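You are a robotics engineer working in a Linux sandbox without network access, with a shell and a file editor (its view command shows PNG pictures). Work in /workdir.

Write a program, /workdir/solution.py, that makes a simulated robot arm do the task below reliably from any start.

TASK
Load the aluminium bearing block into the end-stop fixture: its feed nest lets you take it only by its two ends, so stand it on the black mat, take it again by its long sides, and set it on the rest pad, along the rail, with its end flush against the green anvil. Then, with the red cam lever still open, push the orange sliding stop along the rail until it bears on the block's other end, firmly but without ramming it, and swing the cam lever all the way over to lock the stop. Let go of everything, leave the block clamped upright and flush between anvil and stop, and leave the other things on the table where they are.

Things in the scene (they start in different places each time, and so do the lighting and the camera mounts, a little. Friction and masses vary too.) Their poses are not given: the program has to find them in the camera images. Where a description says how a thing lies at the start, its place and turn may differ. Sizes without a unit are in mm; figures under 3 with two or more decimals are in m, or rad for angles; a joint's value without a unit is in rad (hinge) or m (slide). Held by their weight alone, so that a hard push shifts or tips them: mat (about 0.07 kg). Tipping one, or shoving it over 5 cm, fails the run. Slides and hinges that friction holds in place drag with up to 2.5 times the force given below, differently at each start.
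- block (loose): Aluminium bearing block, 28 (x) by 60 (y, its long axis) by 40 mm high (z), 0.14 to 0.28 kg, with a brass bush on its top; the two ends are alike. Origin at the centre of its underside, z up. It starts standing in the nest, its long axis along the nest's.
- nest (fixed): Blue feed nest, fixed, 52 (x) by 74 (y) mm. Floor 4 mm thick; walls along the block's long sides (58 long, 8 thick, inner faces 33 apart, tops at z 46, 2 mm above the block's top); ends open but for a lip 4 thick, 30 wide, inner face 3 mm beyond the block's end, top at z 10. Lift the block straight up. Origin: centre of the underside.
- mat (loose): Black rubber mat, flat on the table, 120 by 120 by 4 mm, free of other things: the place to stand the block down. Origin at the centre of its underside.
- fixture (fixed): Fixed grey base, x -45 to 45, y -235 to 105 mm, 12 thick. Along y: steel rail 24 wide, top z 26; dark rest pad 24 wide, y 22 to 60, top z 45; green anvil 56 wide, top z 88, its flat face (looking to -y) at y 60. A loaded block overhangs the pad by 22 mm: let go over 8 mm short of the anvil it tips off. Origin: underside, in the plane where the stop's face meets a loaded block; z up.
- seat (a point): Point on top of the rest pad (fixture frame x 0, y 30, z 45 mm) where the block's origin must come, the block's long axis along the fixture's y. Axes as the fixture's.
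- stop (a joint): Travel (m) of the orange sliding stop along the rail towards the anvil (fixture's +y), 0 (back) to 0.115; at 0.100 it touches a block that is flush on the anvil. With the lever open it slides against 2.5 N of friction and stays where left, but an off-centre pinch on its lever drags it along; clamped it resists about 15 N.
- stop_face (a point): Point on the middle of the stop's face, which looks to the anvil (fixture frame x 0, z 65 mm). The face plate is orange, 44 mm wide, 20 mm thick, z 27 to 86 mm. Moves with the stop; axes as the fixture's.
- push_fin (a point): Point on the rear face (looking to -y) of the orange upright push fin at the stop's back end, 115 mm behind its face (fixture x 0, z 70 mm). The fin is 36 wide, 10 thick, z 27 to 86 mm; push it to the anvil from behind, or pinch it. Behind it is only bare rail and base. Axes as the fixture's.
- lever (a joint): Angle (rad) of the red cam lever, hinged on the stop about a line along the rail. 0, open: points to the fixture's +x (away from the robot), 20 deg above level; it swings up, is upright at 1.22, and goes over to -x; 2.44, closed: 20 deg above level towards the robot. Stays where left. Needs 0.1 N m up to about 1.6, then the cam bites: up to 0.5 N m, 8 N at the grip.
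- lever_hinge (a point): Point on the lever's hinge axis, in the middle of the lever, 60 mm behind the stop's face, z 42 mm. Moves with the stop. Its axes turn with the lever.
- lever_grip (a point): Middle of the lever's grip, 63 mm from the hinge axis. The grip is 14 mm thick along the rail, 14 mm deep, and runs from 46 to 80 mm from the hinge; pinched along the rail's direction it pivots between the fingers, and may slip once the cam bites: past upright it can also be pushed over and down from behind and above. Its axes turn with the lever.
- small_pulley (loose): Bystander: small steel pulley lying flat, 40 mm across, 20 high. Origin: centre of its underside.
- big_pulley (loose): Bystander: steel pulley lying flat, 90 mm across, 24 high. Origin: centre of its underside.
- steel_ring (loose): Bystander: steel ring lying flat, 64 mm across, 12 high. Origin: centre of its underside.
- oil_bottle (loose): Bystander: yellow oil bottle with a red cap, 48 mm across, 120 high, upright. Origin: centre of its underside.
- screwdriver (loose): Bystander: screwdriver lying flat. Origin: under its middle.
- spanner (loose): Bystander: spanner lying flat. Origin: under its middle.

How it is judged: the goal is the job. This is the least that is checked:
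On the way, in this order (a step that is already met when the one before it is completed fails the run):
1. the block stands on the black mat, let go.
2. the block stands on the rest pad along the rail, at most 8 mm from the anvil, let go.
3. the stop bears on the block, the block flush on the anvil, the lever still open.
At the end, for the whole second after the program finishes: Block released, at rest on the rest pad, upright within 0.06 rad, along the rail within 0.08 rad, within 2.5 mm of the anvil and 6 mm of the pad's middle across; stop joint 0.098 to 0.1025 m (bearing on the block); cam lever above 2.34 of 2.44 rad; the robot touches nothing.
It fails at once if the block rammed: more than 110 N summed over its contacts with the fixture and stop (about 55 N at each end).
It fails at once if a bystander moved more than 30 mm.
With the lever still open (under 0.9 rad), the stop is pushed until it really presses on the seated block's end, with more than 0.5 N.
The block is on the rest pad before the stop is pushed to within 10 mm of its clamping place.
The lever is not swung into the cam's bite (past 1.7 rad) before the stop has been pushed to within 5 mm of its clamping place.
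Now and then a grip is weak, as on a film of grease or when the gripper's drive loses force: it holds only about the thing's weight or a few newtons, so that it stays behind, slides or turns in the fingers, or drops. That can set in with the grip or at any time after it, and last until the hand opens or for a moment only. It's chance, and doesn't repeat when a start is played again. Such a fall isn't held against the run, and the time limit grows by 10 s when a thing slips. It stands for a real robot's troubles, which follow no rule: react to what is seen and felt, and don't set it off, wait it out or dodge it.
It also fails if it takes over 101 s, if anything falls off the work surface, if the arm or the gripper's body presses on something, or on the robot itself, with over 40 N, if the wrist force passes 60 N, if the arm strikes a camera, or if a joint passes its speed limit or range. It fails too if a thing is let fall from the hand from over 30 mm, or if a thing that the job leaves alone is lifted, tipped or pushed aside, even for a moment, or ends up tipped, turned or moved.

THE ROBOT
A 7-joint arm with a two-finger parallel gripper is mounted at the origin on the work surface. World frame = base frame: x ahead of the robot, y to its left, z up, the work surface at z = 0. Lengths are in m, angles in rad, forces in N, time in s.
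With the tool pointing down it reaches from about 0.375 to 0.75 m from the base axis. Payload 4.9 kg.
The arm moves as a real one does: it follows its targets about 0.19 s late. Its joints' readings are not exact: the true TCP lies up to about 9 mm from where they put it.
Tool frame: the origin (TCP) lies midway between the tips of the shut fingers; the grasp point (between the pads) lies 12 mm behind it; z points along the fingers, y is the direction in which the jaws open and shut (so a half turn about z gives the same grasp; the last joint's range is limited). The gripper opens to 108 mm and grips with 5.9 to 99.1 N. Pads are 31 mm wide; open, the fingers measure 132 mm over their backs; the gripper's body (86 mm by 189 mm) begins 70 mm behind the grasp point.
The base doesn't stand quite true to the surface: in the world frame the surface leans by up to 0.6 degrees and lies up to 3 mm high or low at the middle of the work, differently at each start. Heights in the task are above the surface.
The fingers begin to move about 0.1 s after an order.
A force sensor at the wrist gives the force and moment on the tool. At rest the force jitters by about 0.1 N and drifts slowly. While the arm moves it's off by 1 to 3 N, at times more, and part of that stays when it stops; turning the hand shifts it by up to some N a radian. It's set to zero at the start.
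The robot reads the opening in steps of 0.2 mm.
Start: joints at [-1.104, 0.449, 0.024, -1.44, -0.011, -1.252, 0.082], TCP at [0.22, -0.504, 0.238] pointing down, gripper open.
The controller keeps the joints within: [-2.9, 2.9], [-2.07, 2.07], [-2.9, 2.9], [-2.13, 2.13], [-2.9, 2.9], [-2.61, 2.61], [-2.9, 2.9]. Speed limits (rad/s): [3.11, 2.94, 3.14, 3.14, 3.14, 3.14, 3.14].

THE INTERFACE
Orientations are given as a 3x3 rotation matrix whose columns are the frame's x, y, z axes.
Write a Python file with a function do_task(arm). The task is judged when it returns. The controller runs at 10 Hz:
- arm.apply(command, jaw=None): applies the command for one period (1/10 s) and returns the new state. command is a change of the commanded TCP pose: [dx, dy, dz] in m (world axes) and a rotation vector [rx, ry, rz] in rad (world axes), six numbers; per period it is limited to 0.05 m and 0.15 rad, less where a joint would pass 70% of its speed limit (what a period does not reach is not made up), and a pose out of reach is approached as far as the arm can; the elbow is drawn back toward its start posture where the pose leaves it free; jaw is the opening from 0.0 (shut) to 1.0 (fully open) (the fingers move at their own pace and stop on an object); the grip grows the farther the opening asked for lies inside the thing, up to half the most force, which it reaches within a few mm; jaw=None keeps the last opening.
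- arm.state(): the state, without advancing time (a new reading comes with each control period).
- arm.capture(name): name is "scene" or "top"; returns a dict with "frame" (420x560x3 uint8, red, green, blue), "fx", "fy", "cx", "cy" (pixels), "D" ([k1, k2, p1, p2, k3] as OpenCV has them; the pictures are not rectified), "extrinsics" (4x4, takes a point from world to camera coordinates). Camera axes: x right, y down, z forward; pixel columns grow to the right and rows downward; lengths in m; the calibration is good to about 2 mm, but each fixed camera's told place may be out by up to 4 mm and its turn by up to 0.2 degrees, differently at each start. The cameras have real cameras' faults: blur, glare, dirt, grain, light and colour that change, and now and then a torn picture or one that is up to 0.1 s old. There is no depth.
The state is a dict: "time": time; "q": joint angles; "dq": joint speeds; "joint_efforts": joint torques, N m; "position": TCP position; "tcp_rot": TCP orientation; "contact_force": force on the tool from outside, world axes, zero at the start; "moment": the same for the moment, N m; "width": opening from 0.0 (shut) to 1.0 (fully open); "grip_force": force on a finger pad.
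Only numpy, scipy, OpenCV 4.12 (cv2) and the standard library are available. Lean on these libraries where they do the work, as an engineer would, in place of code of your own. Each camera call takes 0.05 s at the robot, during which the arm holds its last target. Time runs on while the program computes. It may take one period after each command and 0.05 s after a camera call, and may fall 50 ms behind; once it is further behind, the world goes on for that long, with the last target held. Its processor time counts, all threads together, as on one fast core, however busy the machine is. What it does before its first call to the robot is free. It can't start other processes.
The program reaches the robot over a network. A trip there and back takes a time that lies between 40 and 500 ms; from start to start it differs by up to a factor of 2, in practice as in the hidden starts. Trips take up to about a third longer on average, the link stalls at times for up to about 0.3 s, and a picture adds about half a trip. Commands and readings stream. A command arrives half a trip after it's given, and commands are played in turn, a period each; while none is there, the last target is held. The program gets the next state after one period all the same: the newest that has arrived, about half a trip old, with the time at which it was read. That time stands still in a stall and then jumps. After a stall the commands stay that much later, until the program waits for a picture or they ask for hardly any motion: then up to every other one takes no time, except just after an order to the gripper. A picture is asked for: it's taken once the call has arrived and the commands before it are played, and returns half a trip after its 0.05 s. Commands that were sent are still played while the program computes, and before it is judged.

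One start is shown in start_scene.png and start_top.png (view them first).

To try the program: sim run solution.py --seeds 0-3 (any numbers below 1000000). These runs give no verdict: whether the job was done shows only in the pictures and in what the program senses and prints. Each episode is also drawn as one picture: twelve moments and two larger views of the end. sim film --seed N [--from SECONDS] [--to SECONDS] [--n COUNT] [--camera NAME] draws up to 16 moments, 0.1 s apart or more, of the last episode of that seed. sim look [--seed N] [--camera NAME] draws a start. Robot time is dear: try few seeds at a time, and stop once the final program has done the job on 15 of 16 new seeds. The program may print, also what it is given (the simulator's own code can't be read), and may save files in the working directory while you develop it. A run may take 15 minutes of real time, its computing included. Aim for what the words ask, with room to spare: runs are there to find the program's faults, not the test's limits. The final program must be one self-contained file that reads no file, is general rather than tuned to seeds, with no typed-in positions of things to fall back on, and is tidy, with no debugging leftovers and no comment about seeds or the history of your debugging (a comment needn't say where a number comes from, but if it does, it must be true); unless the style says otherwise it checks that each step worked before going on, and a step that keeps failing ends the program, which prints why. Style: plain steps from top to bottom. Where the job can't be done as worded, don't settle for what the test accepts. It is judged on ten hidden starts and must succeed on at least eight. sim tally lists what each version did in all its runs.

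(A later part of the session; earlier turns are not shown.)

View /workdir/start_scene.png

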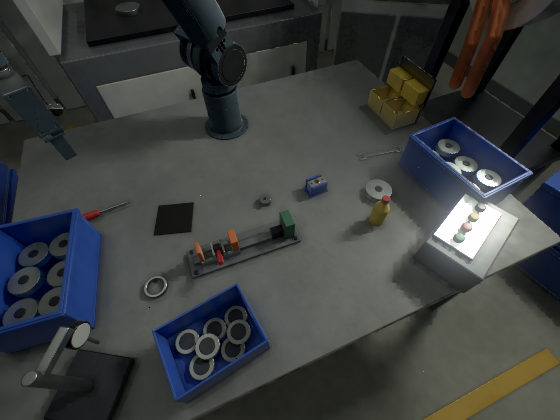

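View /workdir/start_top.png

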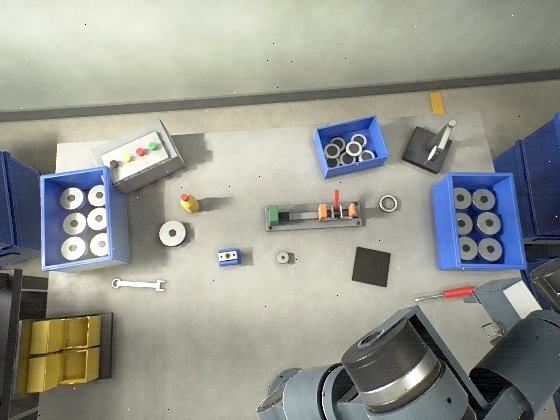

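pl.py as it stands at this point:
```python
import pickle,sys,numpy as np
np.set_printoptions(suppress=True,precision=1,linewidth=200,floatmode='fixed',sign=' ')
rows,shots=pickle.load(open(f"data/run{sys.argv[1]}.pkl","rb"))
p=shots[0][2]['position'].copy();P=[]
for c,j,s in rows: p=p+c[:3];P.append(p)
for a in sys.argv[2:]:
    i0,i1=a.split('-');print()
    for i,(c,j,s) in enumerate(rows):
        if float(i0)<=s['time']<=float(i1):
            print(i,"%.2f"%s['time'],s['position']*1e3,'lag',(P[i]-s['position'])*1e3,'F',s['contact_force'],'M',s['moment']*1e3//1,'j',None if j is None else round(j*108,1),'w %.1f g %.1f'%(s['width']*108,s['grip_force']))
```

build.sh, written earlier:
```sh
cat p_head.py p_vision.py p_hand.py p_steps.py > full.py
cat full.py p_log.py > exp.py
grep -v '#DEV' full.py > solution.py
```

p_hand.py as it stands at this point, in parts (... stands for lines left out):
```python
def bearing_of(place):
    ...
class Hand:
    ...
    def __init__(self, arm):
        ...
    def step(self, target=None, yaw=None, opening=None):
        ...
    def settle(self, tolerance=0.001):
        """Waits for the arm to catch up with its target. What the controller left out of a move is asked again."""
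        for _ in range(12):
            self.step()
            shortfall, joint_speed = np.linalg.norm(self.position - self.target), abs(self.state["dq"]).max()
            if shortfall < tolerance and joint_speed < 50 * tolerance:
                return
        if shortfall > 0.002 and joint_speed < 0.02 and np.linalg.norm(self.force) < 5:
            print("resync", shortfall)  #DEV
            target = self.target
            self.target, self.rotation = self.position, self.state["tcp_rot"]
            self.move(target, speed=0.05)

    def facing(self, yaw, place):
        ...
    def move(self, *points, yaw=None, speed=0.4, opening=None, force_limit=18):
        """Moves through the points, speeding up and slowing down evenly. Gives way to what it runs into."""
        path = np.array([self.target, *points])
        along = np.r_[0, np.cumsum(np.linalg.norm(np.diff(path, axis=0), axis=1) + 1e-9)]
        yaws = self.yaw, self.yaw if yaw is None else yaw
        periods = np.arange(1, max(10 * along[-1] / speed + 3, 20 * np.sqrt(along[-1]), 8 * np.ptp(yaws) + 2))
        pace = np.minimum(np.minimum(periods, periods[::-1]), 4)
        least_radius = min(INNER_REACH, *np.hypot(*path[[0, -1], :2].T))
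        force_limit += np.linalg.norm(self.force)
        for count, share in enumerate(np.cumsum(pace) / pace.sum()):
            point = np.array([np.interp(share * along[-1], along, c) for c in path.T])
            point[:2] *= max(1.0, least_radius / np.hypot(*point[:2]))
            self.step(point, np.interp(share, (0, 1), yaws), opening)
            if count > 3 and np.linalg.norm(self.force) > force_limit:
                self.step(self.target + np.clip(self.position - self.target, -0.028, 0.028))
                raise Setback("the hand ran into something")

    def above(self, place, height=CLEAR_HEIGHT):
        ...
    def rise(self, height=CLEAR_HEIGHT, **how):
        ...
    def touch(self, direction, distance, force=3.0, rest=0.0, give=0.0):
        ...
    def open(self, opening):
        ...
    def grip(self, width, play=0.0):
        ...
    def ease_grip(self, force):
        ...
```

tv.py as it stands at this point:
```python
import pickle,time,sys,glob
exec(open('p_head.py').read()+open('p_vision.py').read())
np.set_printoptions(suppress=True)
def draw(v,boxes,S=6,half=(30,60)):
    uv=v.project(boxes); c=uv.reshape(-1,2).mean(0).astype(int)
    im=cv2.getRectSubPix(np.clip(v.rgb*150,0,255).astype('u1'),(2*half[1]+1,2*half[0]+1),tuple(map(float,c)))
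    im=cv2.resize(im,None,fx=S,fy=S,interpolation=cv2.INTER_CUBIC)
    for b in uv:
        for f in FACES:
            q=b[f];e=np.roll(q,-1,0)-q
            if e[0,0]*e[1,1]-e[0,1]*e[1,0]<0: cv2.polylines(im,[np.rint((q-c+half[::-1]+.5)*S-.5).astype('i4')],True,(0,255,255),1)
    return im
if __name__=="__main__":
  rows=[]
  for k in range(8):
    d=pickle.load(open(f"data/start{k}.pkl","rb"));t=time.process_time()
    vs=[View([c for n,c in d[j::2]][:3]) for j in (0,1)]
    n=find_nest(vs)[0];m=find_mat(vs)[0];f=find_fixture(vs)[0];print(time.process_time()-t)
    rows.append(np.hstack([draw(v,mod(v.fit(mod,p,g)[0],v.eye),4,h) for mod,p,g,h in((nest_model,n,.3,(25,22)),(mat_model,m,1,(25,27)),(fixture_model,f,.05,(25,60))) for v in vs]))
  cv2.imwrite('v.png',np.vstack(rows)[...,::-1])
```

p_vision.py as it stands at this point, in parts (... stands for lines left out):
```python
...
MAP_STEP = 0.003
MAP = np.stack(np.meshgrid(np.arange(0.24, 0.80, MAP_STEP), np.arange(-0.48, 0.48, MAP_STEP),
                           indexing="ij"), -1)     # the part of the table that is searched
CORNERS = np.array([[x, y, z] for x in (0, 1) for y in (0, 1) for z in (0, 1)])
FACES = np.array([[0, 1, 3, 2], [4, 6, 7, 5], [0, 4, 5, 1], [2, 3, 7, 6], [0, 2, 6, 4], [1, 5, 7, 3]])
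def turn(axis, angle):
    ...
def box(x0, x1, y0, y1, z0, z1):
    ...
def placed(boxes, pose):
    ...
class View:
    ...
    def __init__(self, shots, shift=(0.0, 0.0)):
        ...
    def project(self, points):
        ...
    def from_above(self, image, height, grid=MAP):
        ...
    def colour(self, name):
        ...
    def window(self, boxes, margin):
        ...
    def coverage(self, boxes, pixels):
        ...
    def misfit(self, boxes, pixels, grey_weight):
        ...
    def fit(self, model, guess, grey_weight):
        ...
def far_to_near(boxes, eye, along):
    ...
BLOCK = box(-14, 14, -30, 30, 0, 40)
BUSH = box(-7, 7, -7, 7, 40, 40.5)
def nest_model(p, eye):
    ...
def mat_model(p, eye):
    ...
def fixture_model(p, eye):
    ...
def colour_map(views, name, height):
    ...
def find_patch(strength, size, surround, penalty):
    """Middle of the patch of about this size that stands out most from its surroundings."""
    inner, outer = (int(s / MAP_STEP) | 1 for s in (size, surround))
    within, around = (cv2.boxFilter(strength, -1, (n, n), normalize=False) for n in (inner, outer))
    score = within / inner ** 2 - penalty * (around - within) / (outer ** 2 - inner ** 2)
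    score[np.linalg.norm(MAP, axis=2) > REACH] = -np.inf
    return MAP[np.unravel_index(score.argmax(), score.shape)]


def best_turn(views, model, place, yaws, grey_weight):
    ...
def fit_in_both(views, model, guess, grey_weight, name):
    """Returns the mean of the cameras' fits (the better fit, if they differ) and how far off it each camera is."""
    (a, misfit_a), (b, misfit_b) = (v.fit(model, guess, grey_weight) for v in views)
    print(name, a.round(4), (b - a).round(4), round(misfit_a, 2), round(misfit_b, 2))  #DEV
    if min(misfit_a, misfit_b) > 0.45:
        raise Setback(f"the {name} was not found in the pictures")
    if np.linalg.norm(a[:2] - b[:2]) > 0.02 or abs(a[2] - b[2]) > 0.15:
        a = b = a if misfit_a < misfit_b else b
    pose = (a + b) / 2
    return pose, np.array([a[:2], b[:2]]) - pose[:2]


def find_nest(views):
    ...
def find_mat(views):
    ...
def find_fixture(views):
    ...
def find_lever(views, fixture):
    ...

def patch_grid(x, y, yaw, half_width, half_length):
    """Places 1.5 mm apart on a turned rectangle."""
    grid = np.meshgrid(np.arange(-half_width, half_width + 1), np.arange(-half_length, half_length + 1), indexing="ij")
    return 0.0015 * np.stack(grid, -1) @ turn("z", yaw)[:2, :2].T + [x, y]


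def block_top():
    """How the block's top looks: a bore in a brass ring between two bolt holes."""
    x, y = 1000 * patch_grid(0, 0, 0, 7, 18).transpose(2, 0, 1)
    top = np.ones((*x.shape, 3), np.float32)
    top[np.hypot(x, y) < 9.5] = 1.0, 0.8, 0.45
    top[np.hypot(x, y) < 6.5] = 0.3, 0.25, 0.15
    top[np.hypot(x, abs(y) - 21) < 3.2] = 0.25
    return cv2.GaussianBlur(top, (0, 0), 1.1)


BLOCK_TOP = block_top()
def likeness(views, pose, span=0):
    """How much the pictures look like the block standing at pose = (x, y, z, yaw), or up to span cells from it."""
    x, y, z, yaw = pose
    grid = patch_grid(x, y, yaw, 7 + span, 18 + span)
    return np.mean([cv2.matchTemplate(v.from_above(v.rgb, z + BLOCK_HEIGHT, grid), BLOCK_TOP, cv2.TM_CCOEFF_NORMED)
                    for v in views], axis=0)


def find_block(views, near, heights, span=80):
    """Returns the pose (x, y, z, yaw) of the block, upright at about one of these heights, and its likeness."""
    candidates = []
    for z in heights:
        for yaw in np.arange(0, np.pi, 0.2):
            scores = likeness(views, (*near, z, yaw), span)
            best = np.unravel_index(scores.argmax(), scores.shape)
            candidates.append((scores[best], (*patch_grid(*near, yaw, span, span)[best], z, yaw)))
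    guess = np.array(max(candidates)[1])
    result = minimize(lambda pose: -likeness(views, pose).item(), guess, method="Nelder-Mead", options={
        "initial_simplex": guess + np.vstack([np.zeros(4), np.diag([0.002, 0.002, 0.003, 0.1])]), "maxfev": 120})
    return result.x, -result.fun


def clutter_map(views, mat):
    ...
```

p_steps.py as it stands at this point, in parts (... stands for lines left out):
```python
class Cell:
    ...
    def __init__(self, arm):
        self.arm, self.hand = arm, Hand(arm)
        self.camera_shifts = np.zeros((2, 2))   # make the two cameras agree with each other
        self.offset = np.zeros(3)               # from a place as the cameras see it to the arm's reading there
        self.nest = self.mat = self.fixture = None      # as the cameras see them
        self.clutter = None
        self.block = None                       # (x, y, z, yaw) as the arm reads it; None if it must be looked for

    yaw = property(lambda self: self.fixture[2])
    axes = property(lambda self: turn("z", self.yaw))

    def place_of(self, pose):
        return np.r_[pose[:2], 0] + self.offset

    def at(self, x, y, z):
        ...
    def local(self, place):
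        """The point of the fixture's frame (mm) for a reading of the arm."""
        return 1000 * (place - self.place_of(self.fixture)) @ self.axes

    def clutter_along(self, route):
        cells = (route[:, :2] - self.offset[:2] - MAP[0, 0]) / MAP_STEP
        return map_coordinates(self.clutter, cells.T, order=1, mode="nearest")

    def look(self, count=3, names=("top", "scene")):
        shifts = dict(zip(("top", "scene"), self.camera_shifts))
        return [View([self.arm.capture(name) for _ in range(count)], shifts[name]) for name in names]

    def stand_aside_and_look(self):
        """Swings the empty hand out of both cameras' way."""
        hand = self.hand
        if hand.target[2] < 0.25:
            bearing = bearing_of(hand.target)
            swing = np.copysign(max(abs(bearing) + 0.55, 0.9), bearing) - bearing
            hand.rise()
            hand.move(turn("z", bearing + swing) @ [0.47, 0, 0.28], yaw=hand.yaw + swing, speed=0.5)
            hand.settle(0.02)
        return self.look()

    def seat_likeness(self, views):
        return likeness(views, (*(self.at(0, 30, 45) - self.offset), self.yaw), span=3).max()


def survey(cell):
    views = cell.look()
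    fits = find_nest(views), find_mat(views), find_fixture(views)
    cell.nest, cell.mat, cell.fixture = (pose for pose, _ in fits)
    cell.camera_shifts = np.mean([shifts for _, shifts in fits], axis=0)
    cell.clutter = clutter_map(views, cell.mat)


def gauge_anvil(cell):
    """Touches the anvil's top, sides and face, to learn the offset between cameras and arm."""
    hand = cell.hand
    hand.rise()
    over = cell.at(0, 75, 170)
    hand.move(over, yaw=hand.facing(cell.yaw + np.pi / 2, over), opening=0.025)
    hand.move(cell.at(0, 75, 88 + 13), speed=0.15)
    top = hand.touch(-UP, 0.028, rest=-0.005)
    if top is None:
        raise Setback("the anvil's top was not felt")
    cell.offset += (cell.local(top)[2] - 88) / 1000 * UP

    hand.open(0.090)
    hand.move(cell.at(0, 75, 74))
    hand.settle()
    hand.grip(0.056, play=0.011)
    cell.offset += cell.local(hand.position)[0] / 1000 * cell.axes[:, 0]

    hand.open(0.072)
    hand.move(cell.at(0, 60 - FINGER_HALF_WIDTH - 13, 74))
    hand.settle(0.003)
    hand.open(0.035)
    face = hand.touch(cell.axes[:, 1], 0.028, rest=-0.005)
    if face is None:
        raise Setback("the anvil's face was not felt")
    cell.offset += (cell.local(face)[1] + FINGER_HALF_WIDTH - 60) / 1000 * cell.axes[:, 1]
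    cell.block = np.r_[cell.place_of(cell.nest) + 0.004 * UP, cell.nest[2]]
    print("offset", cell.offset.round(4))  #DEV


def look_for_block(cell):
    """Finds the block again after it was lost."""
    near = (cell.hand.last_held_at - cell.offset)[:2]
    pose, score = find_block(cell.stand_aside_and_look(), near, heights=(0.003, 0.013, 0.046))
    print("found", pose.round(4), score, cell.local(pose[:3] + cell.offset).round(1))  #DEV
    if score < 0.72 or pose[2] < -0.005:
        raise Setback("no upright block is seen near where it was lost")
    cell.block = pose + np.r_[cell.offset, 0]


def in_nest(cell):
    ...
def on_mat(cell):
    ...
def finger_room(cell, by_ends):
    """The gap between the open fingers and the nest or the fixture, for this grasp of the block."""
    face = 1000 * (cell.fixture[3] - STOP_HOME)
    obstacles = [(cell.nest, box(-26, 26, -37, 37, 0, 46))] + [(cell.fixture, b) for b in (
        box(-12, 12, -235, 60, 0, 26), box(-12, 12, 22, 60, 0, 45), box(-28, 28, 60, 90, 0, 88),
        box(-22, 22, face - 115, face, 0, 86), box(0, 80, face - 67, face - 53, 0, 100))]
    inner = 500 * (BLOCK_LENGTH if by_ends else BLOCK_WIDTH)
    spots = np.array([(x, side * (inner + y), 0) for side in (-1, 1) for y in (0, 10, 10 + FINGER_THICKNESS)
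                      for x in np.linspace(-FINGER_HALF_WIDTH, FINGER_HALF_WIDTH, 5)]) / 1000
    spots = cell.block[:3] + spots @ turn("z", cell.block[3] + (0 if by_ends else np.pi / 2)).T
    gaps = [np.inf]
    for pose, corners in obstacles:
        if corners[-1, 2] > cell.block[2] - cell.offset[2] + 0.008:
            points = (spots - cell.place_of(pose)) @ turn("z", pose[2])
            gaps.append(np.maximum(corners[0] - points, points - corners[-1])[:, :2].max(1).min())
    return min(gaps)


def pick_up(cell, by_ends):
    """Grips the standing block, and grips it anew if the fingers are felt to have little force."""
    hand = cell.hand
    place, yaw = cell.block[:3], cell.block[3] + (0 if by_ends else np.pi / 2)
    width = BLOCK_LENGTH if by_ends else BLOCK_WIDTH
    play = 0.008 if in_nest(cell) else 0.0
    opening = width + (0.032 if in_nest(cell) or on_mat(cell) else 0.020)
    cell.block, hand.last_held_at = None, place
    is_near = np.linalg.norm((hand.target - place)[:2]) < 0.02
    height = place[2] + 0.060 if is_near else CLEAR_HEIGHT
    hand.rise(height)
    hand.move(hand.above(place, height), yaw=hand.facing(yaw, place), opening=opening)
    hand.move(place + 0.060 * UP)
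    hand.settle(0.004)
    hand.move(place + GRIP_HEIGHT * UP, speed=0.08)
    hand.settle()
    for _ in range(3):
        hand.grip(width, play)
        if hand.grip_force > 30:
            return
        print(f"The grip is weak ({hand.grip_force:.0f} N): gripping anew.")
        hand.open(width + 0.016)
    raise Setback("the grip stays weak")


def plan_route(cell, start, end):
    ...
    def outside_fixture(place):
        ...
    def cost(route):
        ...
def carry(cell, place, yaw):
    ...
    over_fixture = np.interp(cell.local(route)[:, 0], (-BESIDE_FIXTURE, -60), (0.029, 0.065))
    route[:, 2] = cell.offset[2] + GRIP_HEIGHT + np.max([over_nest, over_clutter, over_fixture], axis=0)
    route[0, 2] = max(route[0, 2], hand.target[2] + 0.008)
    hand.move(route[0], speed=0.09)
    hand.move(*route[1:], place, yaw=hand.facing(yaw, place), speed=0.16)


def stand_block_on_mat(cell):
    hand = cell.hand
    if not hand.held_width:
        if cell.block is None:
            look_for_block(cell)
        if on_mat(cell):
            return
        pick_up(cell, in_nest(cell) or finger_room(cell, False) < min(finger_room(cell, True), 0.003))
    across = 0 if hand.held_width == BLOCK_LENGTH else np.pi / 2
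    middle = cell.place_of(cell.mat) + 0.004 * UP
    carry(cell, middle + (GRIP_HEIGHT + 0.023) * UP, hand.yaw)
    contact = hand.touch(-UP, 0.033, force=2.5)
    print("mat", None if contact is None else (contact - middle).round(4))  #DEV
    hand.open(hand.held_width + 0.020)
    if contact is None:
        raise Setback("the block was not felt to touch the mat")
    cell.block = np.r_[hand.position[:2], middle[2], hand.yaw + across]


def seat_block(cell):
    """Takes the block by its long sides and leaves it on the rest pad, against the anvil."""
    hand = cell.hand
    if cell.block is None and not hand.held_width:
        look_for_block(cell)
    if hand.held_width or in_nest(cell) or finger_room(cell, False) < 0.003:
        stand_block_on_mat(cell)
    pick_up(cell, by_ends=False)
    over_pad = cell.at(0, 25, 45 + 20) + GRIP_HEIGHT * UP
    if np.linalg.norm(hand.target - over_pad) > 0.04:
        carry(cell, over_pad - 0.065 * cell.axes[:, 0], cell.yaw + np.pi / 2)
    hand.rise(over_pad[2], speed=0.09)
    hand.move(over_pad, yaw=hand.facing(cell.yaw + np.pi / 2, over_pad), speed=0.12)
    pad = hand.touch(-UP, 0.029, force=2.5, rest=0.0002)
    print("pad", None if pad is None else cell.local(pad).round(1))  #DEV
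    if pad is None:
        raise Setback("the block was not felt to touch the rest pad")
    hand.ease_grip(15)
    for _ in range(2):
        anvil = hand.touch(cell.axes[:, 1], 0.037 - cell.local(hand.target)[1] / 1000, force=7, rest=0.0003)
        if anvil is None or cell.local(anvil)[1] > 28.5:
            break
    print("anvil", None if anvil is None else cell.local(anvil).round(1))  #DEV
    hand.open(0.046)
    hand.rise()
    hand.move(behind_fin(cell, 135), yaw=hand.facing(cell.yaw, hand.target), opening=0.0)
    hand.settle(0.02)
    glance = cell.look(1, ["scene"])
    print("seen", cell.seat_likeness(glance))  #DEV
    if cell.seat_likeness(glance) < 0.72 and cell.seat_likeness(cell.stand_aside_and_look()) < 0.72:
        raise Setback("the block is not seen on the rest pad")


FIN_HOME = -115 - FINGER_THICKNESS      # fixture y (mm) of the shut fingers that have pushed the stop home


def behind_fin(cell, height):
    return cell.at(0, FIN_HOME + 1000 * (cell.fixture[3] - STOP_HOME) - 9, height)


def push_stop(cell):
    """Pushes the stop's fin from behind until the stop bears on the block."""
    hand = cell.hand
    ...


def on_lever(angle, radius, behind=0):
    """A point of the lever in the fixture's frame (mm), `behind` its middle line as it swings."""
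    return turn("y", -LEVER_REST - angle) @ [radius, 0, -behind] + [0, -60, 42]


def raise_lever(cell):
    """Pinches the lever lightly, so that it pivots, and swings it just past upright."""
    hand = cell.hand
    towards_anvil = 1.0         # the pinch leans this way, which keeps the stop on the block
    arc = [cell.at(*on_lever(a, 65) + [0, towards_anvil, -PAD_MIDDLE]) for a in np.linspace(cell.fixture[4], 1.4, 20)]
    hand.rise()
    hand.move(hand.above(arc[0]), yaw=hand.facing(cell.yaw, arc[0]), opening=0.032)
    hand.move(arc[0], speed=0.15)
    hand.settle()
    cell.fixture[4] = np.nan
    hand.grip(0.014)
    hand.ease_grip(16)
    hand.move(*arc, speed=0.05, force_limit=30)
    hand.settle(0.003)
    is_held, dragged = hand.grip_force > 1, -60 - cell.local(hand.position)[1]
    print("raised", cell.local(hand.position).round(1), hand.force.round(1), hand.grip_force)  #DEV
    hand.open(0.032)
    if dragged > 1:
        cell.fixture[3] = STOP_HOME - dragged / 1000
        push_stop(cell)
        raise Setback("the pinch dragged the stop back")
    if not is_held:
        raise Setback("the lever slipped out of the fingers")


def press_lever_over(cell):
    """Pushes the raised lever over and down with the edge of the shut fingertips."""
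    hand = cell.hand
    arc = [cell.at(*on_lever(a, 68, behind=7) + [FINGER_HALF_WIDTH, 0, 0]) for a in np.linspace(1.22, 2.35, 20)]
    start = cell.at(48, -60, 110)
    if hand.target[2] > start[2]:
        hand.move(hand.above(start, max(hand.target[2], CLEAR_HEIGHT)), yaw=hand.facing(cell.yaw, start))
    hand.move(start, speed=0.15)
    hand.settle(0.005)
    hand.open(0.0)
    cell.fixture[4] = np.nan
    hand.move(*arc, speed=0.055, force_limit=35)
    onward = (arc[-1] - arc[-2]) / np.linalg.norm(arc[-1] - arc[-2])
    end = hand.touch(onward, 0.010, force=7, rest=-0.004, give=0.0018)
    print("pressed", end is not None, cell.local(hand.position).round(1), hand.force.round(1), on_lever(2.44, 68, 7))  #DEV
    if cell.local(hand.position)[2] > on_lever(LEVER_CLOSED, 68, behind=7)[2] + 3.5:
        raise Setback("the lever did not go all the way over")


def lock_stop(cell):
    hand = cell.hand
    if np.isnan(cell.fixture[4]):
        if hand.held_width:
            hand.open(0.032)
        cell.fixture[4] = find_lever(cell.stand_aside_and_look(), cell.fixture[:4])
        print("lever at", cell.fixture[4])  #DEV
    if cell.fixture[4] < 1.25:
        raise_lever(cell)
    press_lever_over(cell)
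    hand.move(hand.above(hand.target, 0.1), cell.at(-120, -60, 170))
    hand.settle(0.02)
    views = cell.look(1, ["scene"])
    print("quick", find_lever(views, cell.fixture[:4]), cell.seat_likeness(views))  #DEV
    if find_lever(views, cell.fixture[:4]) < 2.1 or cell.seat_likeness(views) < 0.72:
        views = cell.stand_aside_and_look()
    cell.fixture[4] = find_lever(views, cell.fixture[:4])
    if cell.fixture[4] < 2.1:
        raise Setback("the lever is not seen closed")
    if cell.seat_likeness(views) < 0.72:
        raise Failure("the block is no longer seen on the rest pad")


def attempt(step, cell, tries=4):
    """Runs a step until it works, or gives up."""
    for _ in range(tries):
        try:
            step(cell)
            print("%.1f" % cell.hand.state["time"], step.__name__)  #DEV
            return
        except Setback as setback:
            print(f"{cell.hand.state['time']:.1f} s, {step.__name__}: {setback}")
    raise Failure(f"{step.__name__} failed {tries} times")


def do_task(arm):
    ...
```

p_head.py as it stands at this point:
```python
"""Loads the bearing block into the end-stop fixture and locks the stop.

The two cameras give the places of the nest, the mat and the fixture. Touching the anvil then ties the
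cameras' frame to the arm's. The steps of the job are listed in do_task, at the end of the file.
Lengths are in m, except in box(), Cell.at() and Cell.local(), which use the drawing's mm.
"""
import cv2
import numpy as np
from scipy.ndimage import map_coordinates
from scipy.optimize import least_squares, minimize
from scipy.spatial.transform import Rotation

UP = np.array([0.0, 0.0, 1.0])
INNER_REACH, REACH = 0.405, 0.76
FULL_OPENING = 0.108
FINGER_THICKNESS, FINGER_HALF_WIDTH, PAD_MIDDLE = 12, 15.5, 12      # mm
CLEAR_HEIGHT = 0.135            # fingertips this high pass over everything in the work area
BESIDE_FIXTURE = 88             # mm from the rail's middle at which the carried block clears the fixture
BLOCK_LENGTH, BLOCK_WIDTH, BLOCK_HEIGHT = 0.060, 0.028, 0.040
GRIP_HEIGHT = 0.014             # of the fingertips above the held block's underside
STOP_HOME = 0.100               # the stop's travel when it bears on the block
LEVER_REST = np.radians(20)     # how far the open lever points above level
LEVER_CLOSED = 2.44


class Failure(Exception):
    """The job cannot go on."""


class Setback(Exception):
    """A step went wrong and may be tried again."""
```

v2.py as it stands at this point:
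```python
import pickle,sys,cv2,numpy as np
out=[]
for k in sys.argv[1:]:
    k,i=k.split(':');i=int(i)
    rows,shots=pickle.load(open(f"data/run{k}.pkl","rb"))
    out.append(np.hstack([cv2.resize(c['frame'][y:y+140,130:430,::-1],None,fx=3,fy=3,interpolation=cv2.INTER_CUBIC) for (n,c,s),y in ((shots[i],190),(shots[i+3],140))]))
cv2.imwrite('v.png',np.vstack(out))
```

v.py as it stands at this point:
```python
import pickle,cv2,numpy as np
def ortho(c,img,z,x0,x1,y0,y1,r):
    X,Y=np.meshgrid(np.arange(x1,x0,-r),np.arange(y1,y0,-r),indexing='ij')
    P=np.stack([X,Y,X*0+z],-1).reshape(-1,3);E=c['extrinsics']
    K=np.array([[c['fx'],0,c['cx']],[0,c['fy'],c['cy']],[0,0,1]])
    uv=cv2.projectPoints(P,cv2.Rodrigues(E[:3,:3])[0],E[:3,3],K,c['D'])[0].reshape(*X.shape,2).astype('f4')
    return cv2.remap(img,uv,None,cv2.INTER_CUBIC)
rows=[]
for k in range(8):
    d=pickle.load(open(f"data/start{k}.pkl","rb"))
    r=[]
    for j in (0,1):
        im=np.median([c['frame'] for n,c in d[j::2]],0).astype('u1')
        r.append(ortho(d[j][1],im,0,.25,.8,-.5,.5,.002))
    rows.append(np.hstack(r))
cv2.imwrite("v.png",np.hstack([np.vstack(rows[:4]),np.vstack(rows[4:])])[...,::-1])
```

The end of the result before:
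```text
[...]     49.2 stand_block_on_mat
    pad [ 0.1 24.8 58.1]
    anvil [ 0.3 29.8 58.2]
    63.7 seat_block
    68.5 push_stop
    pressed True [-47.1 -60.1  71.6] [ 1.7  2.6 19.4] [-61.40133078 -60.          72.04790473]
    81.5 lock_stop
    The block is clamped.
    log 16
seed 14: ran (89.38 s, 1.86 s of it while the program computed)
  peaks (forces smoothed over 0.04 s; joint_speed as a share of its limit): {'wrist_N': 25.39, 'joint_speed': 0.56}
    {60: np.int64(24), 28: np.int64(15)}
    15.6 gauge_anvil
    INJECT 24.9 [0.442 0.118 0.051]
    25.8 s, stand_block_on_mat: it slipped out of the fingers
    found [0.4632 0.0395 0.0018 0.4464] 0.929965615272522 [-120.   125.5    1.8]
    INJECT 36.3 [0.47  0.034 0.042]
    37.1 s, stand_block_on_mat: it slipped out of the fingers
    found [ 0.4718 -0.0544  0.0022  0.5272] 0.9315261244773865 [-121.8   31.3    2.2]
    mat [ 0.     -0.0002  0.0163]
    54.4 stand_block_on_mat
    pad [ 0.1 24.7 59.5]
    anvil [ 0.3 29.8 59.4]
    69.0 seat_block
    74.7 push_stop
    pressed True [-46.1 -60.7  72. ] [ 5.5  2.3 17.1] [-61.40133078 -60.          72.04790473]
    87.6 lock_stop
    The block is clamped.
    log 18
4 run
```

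```bash
cd /workdir; python3 pl.py 15 23.3-26.8 | cut -c1-150; python3 pl.py 17 69-72.6 | cut -c1-150 | awk 'NR%2'; python3 v2.py 15:12
```

View /workdir/v.png

```text

216 23.39 [ 496.0   50.2   13.6] lag [ 0.3  0.5  0.2] F [-8.8 -6.5  8.5] M [-1320.0  1824.0   193.0] j 54.0 w 60.3 g 49.4
217 23.48 [ 496.0   50.2   13.6] lag [-0.1  0.2  0.2] F [-7.0 -4.7 10.8] M [-1146.0  1831.0   127.0] j 53.0 w 60.0 g 49.4
218 23.58 [ 495.9   50.2   13.5] lag [-0.1  0.2  0.3] F [-5.0 -3.6  1.8] M [-788.0  992.0   72.0] j None w 60.3 g 20.9
219 23.68 [ 495.9   50.2   13.2] lag [-0.1  0.1  0.6] F [-3.0 -2.3  0.7] M [-469.0  543.0   46.0] j 76.0 w 60.3 g 8.2
220 23.77 [ 495.9   50.2   13.3] lag [-0.1  0.1  0.5] F [-2.1 -1.7 -1.0] M [-363.0  413.0   36.0] j None w 60.3 g 8.1
221 23.89 [ 496.2   50.5   13.6] lag [-0.4 -0.1  0.2] F [-0.0  0.2  0.4] M [ 11.0   7.0 -10.0] j None w 62.4 g 0.0
222 23.98 [ 496.4   50.7   13.8] lag [-0.6 -0.3 -0.0] F [-0.1  0.0 -0.1] M [15.0 -1.0  2.0] j None w 72.0 g 0.0
223 24.08 [ 496.3   50.6   13.9] lag [ 0.0  0.2 -0.1] F [-0.0  0.2 -0.0] M [13.0  0.0 -3.0] j 74.0 w 75.6 g 0.0
224 24.18 [ 496.2   50.4   14.0] lag [-0.0  0.3 -0.2] F [ 0.0  0.0 -0.1] M [15.0 -1.0  6.0] j 72.0 w 76.0 g 0.0
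225 24.29 [ 496.0   50.3   14.1] lag [ 0.1  0.2 -0.3] F [-0.4 -0.3  0.1] M [ 10.0  24.0   1.0] j 70.0 w 74.9 g 0.0
226 24.39 [ 496.4   50.5   14.4] lag [-0.5 -0.1 -0.6] F [ 0.1  0.2  0.1] M [14.0 -1.0 -4.0] j 68.0 w 73.1 g 0.0
227 24.49 [ 496.5   50.5   14.4] lag [-0.3  0.1 -0.6] F [-0.1  0.1  0.3] M [16.0 -4.0 -1.0] j 66.0 w 71.0 g 0.0
228 24.59 [ 496.3   50.4   14.2] lag [ 0.0  0.3 -0.4] F [-0.2  0.3  0.3] M [ 17.0   6.0   1.0] j 64.0 w 69.1 g 0.0
229 24.68 [ 496.1   50.3   14.1] lag [ 0.0  0.3 -0.3] F [-0.2 -0.1  0.3] M [  7.0   7.0 -10.0] j 62.0 w 67.2 g 0.0
230 24.79 [ 496.3   50.4   14.0] lag [-0.3  0.0 -0.2] F [-0.1 -0.0  0.2] M [ 6.0  1.0  3.0] j 60.0 w 65.1 g 0.0
231 24.89 [ 496.3   50.5   13.9] lag [-0.2  0.1 -0.2] F [-0.2  0.0  0.0] M [21.0 -7.0  1.0] j 58.0 w 63.0 g 0.0
232 24.98 [ 496.2   50.5   13.9] lag [-0.0  0.2 -0.1] F [-0.1  0.0  0.1] M [17.0  5.0 -2.0] j 56.0 w 61.3 g 0.0
233 25.07 [ 495.9   50.2   13.9] lag [ 0.3  0.4 -0.1] F [-1.7 -1.0  1.0] M [-49.0 218.0  35.0] j 54.0 w 60.0 g 49.5
234 25.19 [ 495.8   50.2   13.9] lag [-0.1  0.1 -0.1] F [-1.4 -1.4  1.7] M [-185.0  233.0   12.0] j 53.0 w 60.0 g 49.5
235 25.27 [ 495.9   50.2   13.9] lag [-0.1  0.1 -0.1] F [-1.1 -1.4  0.5] M [-191.0  184.0   13.0] j None w 60.3 g 27.9
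236 25.39 [ 495.9   50.3   13.9] lag [-0.1  0.0 -0.1] F [-0.5 -1.1 -0.1] M [-133.0   37.0   -1.0] j 76.0 w 60.3 g 5.3
237 25.48 [ 495.9   50.3   13.9] lag [-0.1  0.0 -0.1] F [-0.7 -1.1 -0.5] M [-107.0  128.0    3.0] j None w 60.3 g 5.2
238 25.59 [ 496.0   50.3   13.9] lag [-0.2 -0.0 -0.2] F [ 0.0 -0.2 -0.0] M [ 6.0  7.0 -4.0] j None w 62.4 g 0.0
239 25.68 [ 496.0   50.3   14.0] lag [-0.3 -0.0 -0.2] F [ 0.0 -0.1  0.1] M [16.0  0.0 -1.0] j None w 72.0 g 0.0
240 25.79 [ 495.9   50.3   14.0] lag [-0.0  0.2 -0.2] F [ 0.1  0.0  0.4] M [15.0  1.0 -4.0] j 74.0 w 75.6 g 0.0
241 25.87 [ 495.8   50.2   13.9] lag [-0.0  0.2 -0.2] F [ 0.1 -0.3  0.2] M [ 4.0  2.0  0.0] j 72.0 w 76.0 g 0.0
242 25.98 [ 495.8   50.1   13.9] lag [-0.1  0.1 -0.1] F [-0.2 -0.2  0.1] M [-3.0 10.0  1.0] j 70.0 w 75.2 g 0.0
243 26.07 [ 496.0   50.2   13.9] lag [-0.3  0.0 -0.1] F [ 0.1  0.0  0.3] M [18.0 -6.0  5.0] j 68.0 w 73.5 g 0.0
244 26.19 [ 496.0   50.2   13.9] lag [-0.2  0.2 -0.1] F [-0.1 -0.1  0.2] M [17.0  7.0 -5.0] j 66.0 w 71.0 g 0.0
245 26.29 [ 496.0   50.2   13.9] lag [-0.1  0.2 -0.1] F [-0.1 -0.4  0.1] M [ 7.0  2.0  6.0] j 64.0 w 69.1 g 0.0
246 26.38 [ 495.9   50.1   13.9] lag [-0.1  0.2 -0.1] F [-0.2 -0.5 -0.1] M [13.0  8.0 -4.0] j 62.0 w 67.2 g 0.0
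247 26.49 [ 496.0   50.2   13.9] lag [-0.2  0.1 -0.1] F [-0.1 -0.2  0.3] M [13.0  8.0 -2.0] j 60.0 w 65.1 g 0.0
248 26.57 [ 495.9   50.2   13.9] lag [-0.1  0.1 -0.1] F [-0.1 -0.3  0.3] M [ 7.0  3.0 -1.0] j 58.0 w 63.4 g 0.0
249 26.69 [ 495.9   50.2   13.9] lag [-0.1  0.2 -0.1] F [-0.0 -0.3  0.1] M [ 11.0  -5.0 -14.0] j 56.0 w 61.1 g 0.0
250 26.78 [ 495.8   50.1   13.9] lag [-0.0  0.2 -0.1] F [-0.1 -0.1 -0.1] M [ 34.0 -44.0   6.0] j 54.0 w 60.0 g 49.5

630 69.14 [ 606.4  163.6   78.9] lag [-2.3  0.8 -2.8] F [ 6.3 -2.4  5.0] M [ -479.0 -1458.0    40.0] j None w 0.4 g 3.5
632 69.33 [ 606.1  163.6   78.5] lag [-2.7  0.9 -3.4] F [ 6.2 -2.5  4.9] M [ -472.0 -1428.0    42.0] j None w 0.4 g 3.5
634 69.55 [ 605.5  163.7   77.6] lag [-2.5  0.8 -3.0] F [ 6.7 -2.5  4.6] M [ -494.0 -1520.0    45.0] j None w 0.4 g 3.4
636 69.73 [ 605.2  163.7   77.2] lag [-2.7  0.9 -3.4] F [ 7.1 -2.2  4.4] M [ -516.0 -1544.0    38.0] j None w 0.4 g 3.4
638 69.92 [ 604.9  163.7   76.6] lag [-2.6  0.9 -3.2] F [ 6.9 -2.5  4.3] M [ -526.0 -1599.0    49.0] j None w 0.4 g 3.4
640 70.14 [ 604.6  163.8   76.1] lag [-2.7  0.9 -3.3] F [ 7.2 -2.3  4.1] M [ -551.0 -1652.0    47.0] j None w 0.4 g 3.3
642 70.34 [ 604.3  163.8   75.6] lag [-2.7  0.9 -3.3] F [ 7.4 -2.7  4.2] M [ -561.0 -1698.0    53.0] j None w 0.4 g 3.3
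644 70.55 [ 604.1  163.8   75.2] lag [-2.7  0.9 -3.3] F [ 7.6 -2.7  3.6] M [ -589.0 -1736.0    49.0] j None w 0.4 g 3.3
646 70.60 [ 604.0  163.8   75.1] lag [-2.9  0.9 -3.5] F [ 7.4 -2.6  3.7] M [ -583.0 -1736.0    62.0] j None w 0.4 g 3.2
648 70.94 [ 603.6  163.9   74.4] lag [-2.7  0.9 -3.3] F [ 8.0 -2.5  3.9] M [ -589.0 -1745.0    45.0] j None w 0.4 g 3.2
650 71.15 [ 603.4  163.9   74.1] lag [-2.7  0.9 -3.3] F [ 7.8 -2.6  3.6] M [ -585.0 -1749.0    43.0] j None w 0.4 g 3.2
652 71.33 [ 603.1  163.9   73.6] lag [-2.8  0.9 -3.3] F [ 8.1 -2.6  3.6] M [ -583.0 -1767.0    52.0] j None w 0.4 g 3.1
654 71.54 [ 602.8  164.0   73.2] lag [-2.7  0.9 -3.2] F [ 7.5 -2.6  3.9] M [ -570.0 -1754.0    54.0] j None w 0.4 g 3.1
656 71.75 [ 602.5  164.0   72.7] lag [-2.8  0.9 -3.3] F [ 7.4 -2.5  3.6] M [ -579.0 -1765.0    51.0] j None w 0.4 g 3.1
658 71.94 [ 602.2  164.1   72.3] lag [-2.7  0.8 -3.3] F [ 7.8 -2.4  3.8] M [ -557.0 -1732.0    60.0] j None w 0.4 g 3.1
660 72.13 [ 602.1  164.1   72.1] lag [-2.9  0.8 -3.4] F [ 7.6 -2.4  6.7] M [ -574.0 -1689.0    41.0] j None w 0.4 g 4.3
662 72.35 [ 602.1  164.1   71.8] lag [-2.9  0.9 -3.4] F [ 7.3 -2.6  9.4] M [ -557.0 -1652.0    57.0] j None w 0.4 g 5.7
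664 72.53 [ 602.0  164.1   71.8] lag [-3.0  0.8 -3.4] F [ 7.3 -2.5 11.0] M [ -571.0 -1595.0    53.0] j None w 0.4 g 6.4
```

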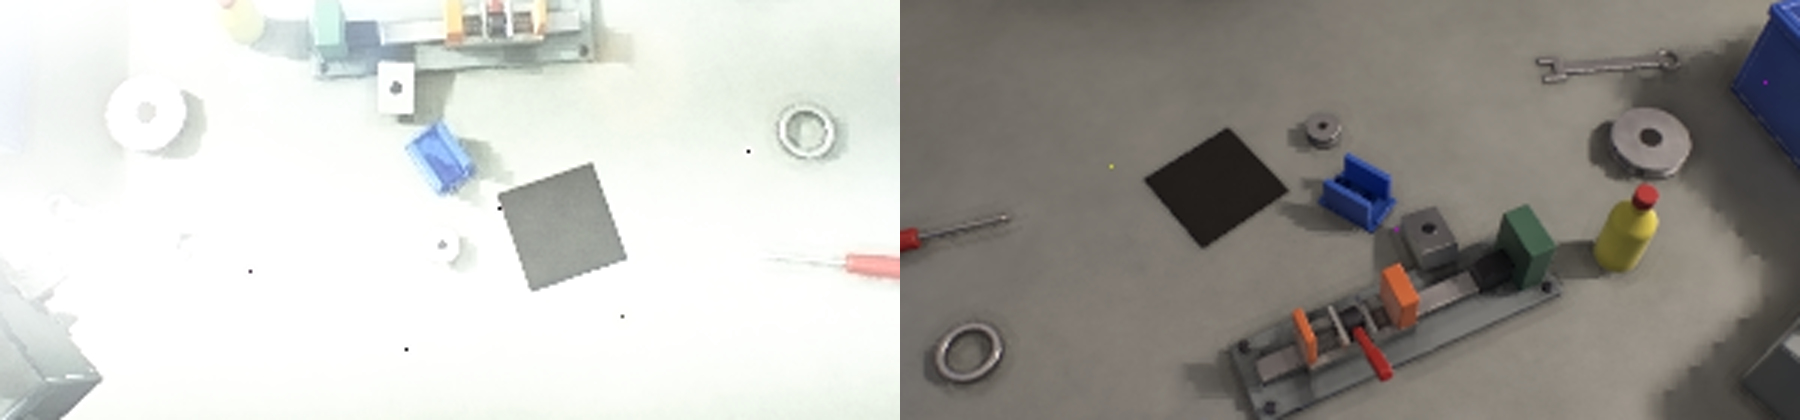

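```bash
cd /workdir; python3 - <<'E'
def rep(a,b):
    global s
    assert a in s,a
    s=s.replace(a,b)
s=open('p_hand.py').read()
rep('''        periods = np.arange(1, max(10 * along[-1] / speed + 3, 20 * np.sqrt(along[-1]), 8 * np.ptp(yaws) + 2))
''','''        periods = np.arange(1, max(10 * along[-1] / speed + 4, 20 * np.sqrt(along[-1]), 9 * np.ptp(yaws) + 4))
''')
rep('''        if shortfall > 0.002 and joint_speed < 0.02 and np.linalg.norm(self.force) < 5:
            print("resync", shortfall)  #DEV
            target = self.target
            self.target, self.rotation = self.position, self.state["tcp_rot"]
            self.move(target, speed=0.05)
''','''        if shortfall > 0.002 and joint_speed < 0.02 and np.linalg.norm(self.force) < 5:
            print("resync", shortfall)  #DEV
            target = self.target
            self.target, self.rotation = self.position, self.state["tcp_rot"]
            self.move(target, speed=0.05)
''')
open('p_hand.py','w').write(s)

s=open('p_vision.py').read()
a=s.index("def block_top");b=s.index("def find_block")
s=s[:a]+'''def block_faces():
    """How the block's top looks (a bore in a brass ring, between two bolt holes), and its side (one hole)."""
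    x, y = 1000 * patch_grid(0, 0, 0, 7, 18).transpose(2, 0, 1)
    top, side = np.ones((2, *x.shape, 3), np.float32)
    top[np.hypot(x, y) < 9.5] = 1.0, 0.8, 0.45
    top[np.hypot(x, y) < 6.5] = 0.3, 0.25, 0.15
    top[np.hypot(x, abs(y) - 21) < 3.2] = 0.25
    side[np.hypot(x, y) < 6.5] = 0.25
    return cv2.GaussianBlur(top, (0, 0), 1.1), cv2.GaussianBlur(side, (0, 0), 1.1)


BLOCK_TOP, BLOCK_SIDE = block_faces()
GOOD_LIKENESS = 0.75


def likeness(views, pose, span=0, face=BLOCK_TOP):
    """How much the pictures look like the block standing at pose = (x, y, z, yaw), or up to span cells from it."""
    x, y, z, yaw = pose
    grid = patch_grid(x, y, yaw, 7 + span, 18 + span)
    return np.mean([cv2.matchTemplate(v.from_above(v.rgb, z + BLOCK_HEIGHT, grid), face, cv2.TM_CCOEFF_NORMED)
                    for v in views], axis=0)


'''+s[b:]
rep('''"""Returns the pose (x, y, z, yaw) of the block, upright at about one of these heights, and its likeness."""''','''"""The pose (x, y, z, yaw) of the block, standing upright near a place at about one of these heights."""''')
rep('''    return result.x, -result.fun
''','''    print("found", result.x.round(4), -result.fun, likeness(views, result.x, face=BLOCK_SIDE))  #DEV
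    if -result.fun < max(GOOD_LIKENESS, likeness(views, result.x, face=BLOCK_SIDE).item()):
        raise Setback("no upright block is seen near where it was lost; it may have tipped over")
    return result.x
''')
open('p_vision.py','w').write(s)

s=open('p_steps.py').read()
a=s.index("    pose, score = find_block");b=s.index("    cell.block = pose +")
s=s[:a]+"    pose = find_block(cell.stand_aside_and_look(), near, heights=(0.003, 0.013, 0.046))\n"+s[b:]
rep('''    def seat_likeness(self, views):
        return likeness(views, (*(self.at(0, 30, 45) - self.offset), self.yaw), span=3).max()
''','''    def is_seated(self, views):
        """Whether the block is seen upright on the rest pad."""
        print("seen", likeness(views, (*(self.at(0, 30, 45) - self.offset), self.yaw), span=3).max())  #DEV
        return likeness(views, (*(self.at(0, 30, 45) - self.offset), self.yaw), span=3).max() > GOOD_LIKENESS
''')
rep('''    glance = cell.look(1, ["scene"])
    print("seen", cell.seat_likeness(glance))  #DEV
    if cell.seat_likeness(glance) < 0.72 and cell.seat_likeness(cell.stand_aside_and_look()) < 0.72:
''','''    if not (cell.is_seated(cell.glance()) or cell.is_seated(cell.stand_aside_and_look())):
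''')
rep('''    hand.settle(0.02)
    if not (cell''','''    if not (cell''')
rep('''    def look(self, count=3, names=("top", "scene")):
        shifts = dict(zip(("top", "scene"), self.camera_shifts))
        return [View([self.arm.capture(name) for _ in range(count)], shifts[name]) for name in names]
''','''    def look(self):
        """Both cameras' views, each the median of three pictures."""
        return [View([self.arm.capture(name) for _ in range(3)], shift)
                for name, shift in zip(("top", "scene"), self.camera_shifts)]

    def glance(self):
        """One picture from the scene camera, which sees under the raised hand."""
        self.hand.settle(0.02)
        return [View([self.arm.capture("scene")], self.camera_shifts[1])]
''')
rep("speed=0.5)\n","speed=0.45)\n")
rep("box(-12, 12, -235, 60, 0, 26), box(-12, 12, 22, 60, 0, 45), box(-28, 28, 60, 90, 0, 88),\n        box(-22, 22, face - 115, face, 0, 86),","box(-45, 45, -235, 105, 0, 12), box(-12, 12, -235, 60, 0, 26), box(-12, 12, 22, 60, 0, 45),\n        box(-28, 28, 60, 90, 0, 88), box(-22, 22, face - 115, face, 0, 86),")
rep('''    cell.block, hand.last_held_at = None, place
''','''    is_tight = not in_nest(cell) and finger_room(cell, by_ends) < 0.005
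    cell.block, hand.last_held_at = None, place
''')
rep('''    hand.move(place + 0.060 * UP)
    hand.settle(0.004)
    hand.move(place + GRIP_HEIGHT * UP, speed=0.08)
    hand.settle()
''','''    hand.move(place + 0.060 * UP)
    hand.settle(0.004)
    if is_tight:
        hand.touch(-UP, 0.060 - GRIP_HEIGHT, rest=-0.001)
        if hand.target[2] > place[2] + GRIP_HEIGHT + 0.005:
            raise Setback("there is no room for the fingers beside the block")
    else:
        hand.move(place + GRIP_HEIGHT * UP, speed=0.08)
    hand.settle()
''')
rep("cell.axes[:, 1], 0.028, rest=-0.005)","cell.axes[:, 1], 0.032, rest=-0.005)")
rep("hand.touch(onward, 0.010, force=7,","hand.touch(onward, 0.012, force=5,")
a=s.index("    hand.settle(0.02)\n    views = cell.look(1");b=s.index("def attempt")
s=s[:a]+'''    for look in (cell.glance, cell.stand_aside_and_look):
        views = look()
        cell.lever = find_lever(views, cell.fixture[:4])
        print("quick", cell.lever)  #DEV
        if cell.lever > 2.1 and cell.is_seated(views):
            return
    if cell.lever > 2.1:
        raise Failure("the block is no longer seen on the rest pad")
    raise Setback("the lever is not seen closed")


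'''+s[b:]
s=s.replace("np.isnan(cell.fixture[4])","cell.lever is None").replace("cell.fixture[4] = np.nan","cell.lever = None").replace("cell.fixture[4]","cell.lever")
s=s.replace("cell.fixture[3]","cell.travel").replace("cell.fixture[:4]","(*cell.fixture, cell.travel)")
rep('''    cell.nest, cell.mat, cell.fixture = (pose for pose, _ in fits)
''','''    cell.nest, cell.mat, (*cell.fixture, cell.travel, cell.lever) = (pose for pose, _ in fits)
''')
a=s.index("        self.camera_shifts = np.zeros");b=s.index("    yaw = property")
s=s[:a]+'''        self.camera_shifts = np.zeros((2, 2))       # make the two cameras agree with each other
        self.offset = np.zeros(3)                   # from a place as the cameras see it to the arm's reading there
        self.nest = self.mat = self.fixture = None  # (x, y, yaw) as the cameras see them
        self.clutter = None                         # see clutter_map
        self.travel = None                          # of the stop
        self.lever = None                           # its angle; None if it must be looked at
        self.block = None                           # (x, y, z, yaw) as the arm reads it; None if it must be looked for

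'''+s[b:]
rep('''FIN_HOME = -115 - FINGER_THICKNESS      # fixture y (mm) of the shut fingers that have pushed the stop home


''','')
rep('''    if hand.target[2] > start[2]:
        hand.move(hand.above(start, max(hand.target[2], CLEAR_HEIGHT)), yaw=hand.facing(cell.yaw, start))
    hand.move(start, speed=0.15)
''','''    hand.move(start, speed=0.15)
''')
rep('''        raise_lever(cell)
    press_lever_over(cell)
''','''        raise_lever(cell)
    else:
        over = hand.above(cell.at(48, -60, 0))
        hand.move(over, yaw=hand.facing(cell.yaw, over), opening=0.0)
    press_lever_over(cell)
''')
rep('''    start = cell.at(48, -60, 110)
    hand.move(start, speed=0.15)
''','''    hand.move(cell.at(*BEHIND_LEVER), speed=0.15)
''')
rep("cell.at(48, -60, 0)","cell.at(*BEHIND_LEVER)")
rep('''    end = hand.touch(onward''','''    hand.touch(onward''');rep('"pressed", end is not None,','"pressed",')
rep("def survey(cell):\n",'def survey(cell):\n    """Finds the nest, the mat and the fixture in the pictures."""\n')
rep("def stand_block_on_mat(cell):\n",'def stand_block_on_mat(cell):\n    """Takes the block, by its ends if it is in the nest, and stands it in the middle of the mat."""\n')
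rep("def lock_stop(cell):\n",'def lock_stop(cell):\n    """Swings the lever all the way over, withdraws, and looks at the result."""\n')
rep('''            print("%.1f" % cell.hand.state["time"], step.__name__)  #DEV
''','''            print(f"{cell.hand.state['time']:.1f} s, {step.__name__}: done")
''')
open('p_steps.py','w').write(s)
s=open('p_head.py').read()
rep("LEVER_CLOSED = 2.44\n","LEVER_CLOSED = 2.44\nFIN_HOME = -115 - FINGER_THICKNESS      # fixture y (mm) of the shut fingers that have pushed the stop home\nBEHIND_LEVER = 48, -60, 110             # fixture point (mm) from which they push the upright lever over\n")
open('p_head.py','w').write(s)
E
sh build.sh; cat > tm.py <<'E'
import pickle,time
exec(open('full.py').read().replace("    return MAP[np.unravel_index(score.argmax(), score.shape)]","    p=MAP[np.unravel_index(score.argmax(), score.shape)];M.append((score.max().round(2),score[np.linalg.norm(MAP-p,axis=2)>.09].max().round(2)));return p").replace("    print(name, a.round(4)","    M.append((round(misfit_a,2),round(misfit_b,2),(b-a)[2].round(2)))#"))
def mk(d):
    class A:
        q={k:[c for n,c in d if n==k][:3] for k in("top","scene")}
        def state(s): return dict(position=np.zeros(3),tcp_rot=np.eye(3))
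        def capture(s,n): return s.q[n].pop()
    return A()
L=lambda k:[s[:2] for s in pickle.load(open(f"data/run{k}.pkl","rb"))[1]]
for d in [pickle.load(open(f"data/start{k}.pkl","rb")) for k in range(8)]+[L(k) for k in (5,6,7,11,12,13,14)]:
    M=[];c=Cell(mk(d));survey(c);print(*[tuple(map(lambda x:round(float(x),2),m)) for m in M])
for k,i,near in ((15,6,(.43,-.09)),(15,12,(.55,.08)),(14,6,(.42,.18)),(16,6,(.5,.03)),(18,12,(.47,-.05))):
    d=L(k);c=Cell(mk(d));survey(c);c.arm=mk(d[i:])
    try: find_block(c.look(),np.array(near),(.003,.013,.046))
    except Setback as e: print(e)
E
python3 tm.py
```

```text
(0.14, 0.0) (0.21, 0.12, 0.02) (0.46, 0.16) (0.02, 0.03, 0.01) (0.06, 0.01) (0.11, 0.07, 0.01)
(0.09, 0.0) (0.31, 0.07, -0.0) (0.46, 0.15) (0.06, 0.06, -0.0) (0.1, 0.01) (0.12, 0.06, -0.02)
(0.14, 0.01) (0.22, 0.11, -0.01) (0.52, 0.26) (0.02, 0.01, -0.0) (0.11, 0.0) (0.09, 0.06, 0.0)
(0.16, 0.01) (0.24, 0.16, 0.01) (0.45, 0.24) (0.06, 0.04, 0.0) (0.1, 0.01) (0.11, 0.05, -0.01)
(0.12, 0.01) (0.28, 0.14, 0.02) (0.47, 0.19) (0.03, 0.05, 0.01) (0.1, 0.01) (0.12, 0.09, 0.01)
(0.12, -0.0) (0.3, 0.22, 0.01) (0.42, 0.22) (0.04, 0.05, 0.0) (0.09, 0.01) (0.1, 0.06, 0.0)
(0.12, 0.01) (0.28, 0.16, 0.01) (0.52, 0.24) (0.02, 0.02, 0.0) (0.1, 0.0) (0.09, 0.05, 0.02)
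(0.07, 0.01) (0.36, 0.18, 0.04) (0.46, 0.2) (0.05, 0.02, 0.0) (0.08, 0.0) (0.13, 0.06, 0.01)
(0.13, 0.0) (0.29, 0.12, 0.02) (0.53, 0.24) (0.02, 0.02, 0.0) (0.13, 0.01) (0.1, 0.05, -0.0)
(0.15, 0.01) (0.27, 0.12, 0.0) (0.51, 0.2) (0.02, 0.02, 0.01) (0.11, 0.0) (0.11, 0.04, 0.01)
(0.16, 0.01) (0.27, 0.13, 0.0) (0.48, 0.19) (0.04, 0.02, 0.0) (0.11, 0.0) (0.13, 0.05, 0.01)
(0.1, -0.0) (0.27, 0.12, -0.01) (0.43, 0.24) (0.02, 0.05, 0.0) (0.09, 0.01) (0.1, 0.07, -0.01)
(0.14, 0.01) (0.26, 0.12, 0.01) (0.45, 0.18) (0.04, 0.01, -0.0) (0.1, 0.0) (0.11, 0.05, -0.0)
(0.1, 0.01) (0.36, 0.18, -0.02) (0.38, 0.12) (0.08, 0.04, -0.0) (0.05, 0.01) (0.26, 0.05, -0.05)
(0.15, 0.0) (0.3, 0.11, -0.0) (0.44, 0.19) (0.02, 0.03, 0.0) (0.1, 0.0) (0.1, 0.05, 0.0)
found [ 0.4266 -0.0945  0.0075  2.2233] 0.8683657646179199 [[0.7640995]]
found [ 0.5693  0.0925 -0.0027  1.8936] 0.7508343458175659 [[0.85276645]]
no upright block is seen near where it was lost; it may have tipped over
found [ 0.3942  0.1971 -0.0096  0.335 ] 0.8509938716888428 [[0.96269894]]
no upright block is seen near where it was lost; it may have tipped over
found [0.5037 0.0385 0.0022 0.0446] 0.9279977083206177 [[0.7699833]]
found [ 0.4718 -0.0544  0.0024  0.5269] 0.931537926197052 [[0.7718471]]
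```

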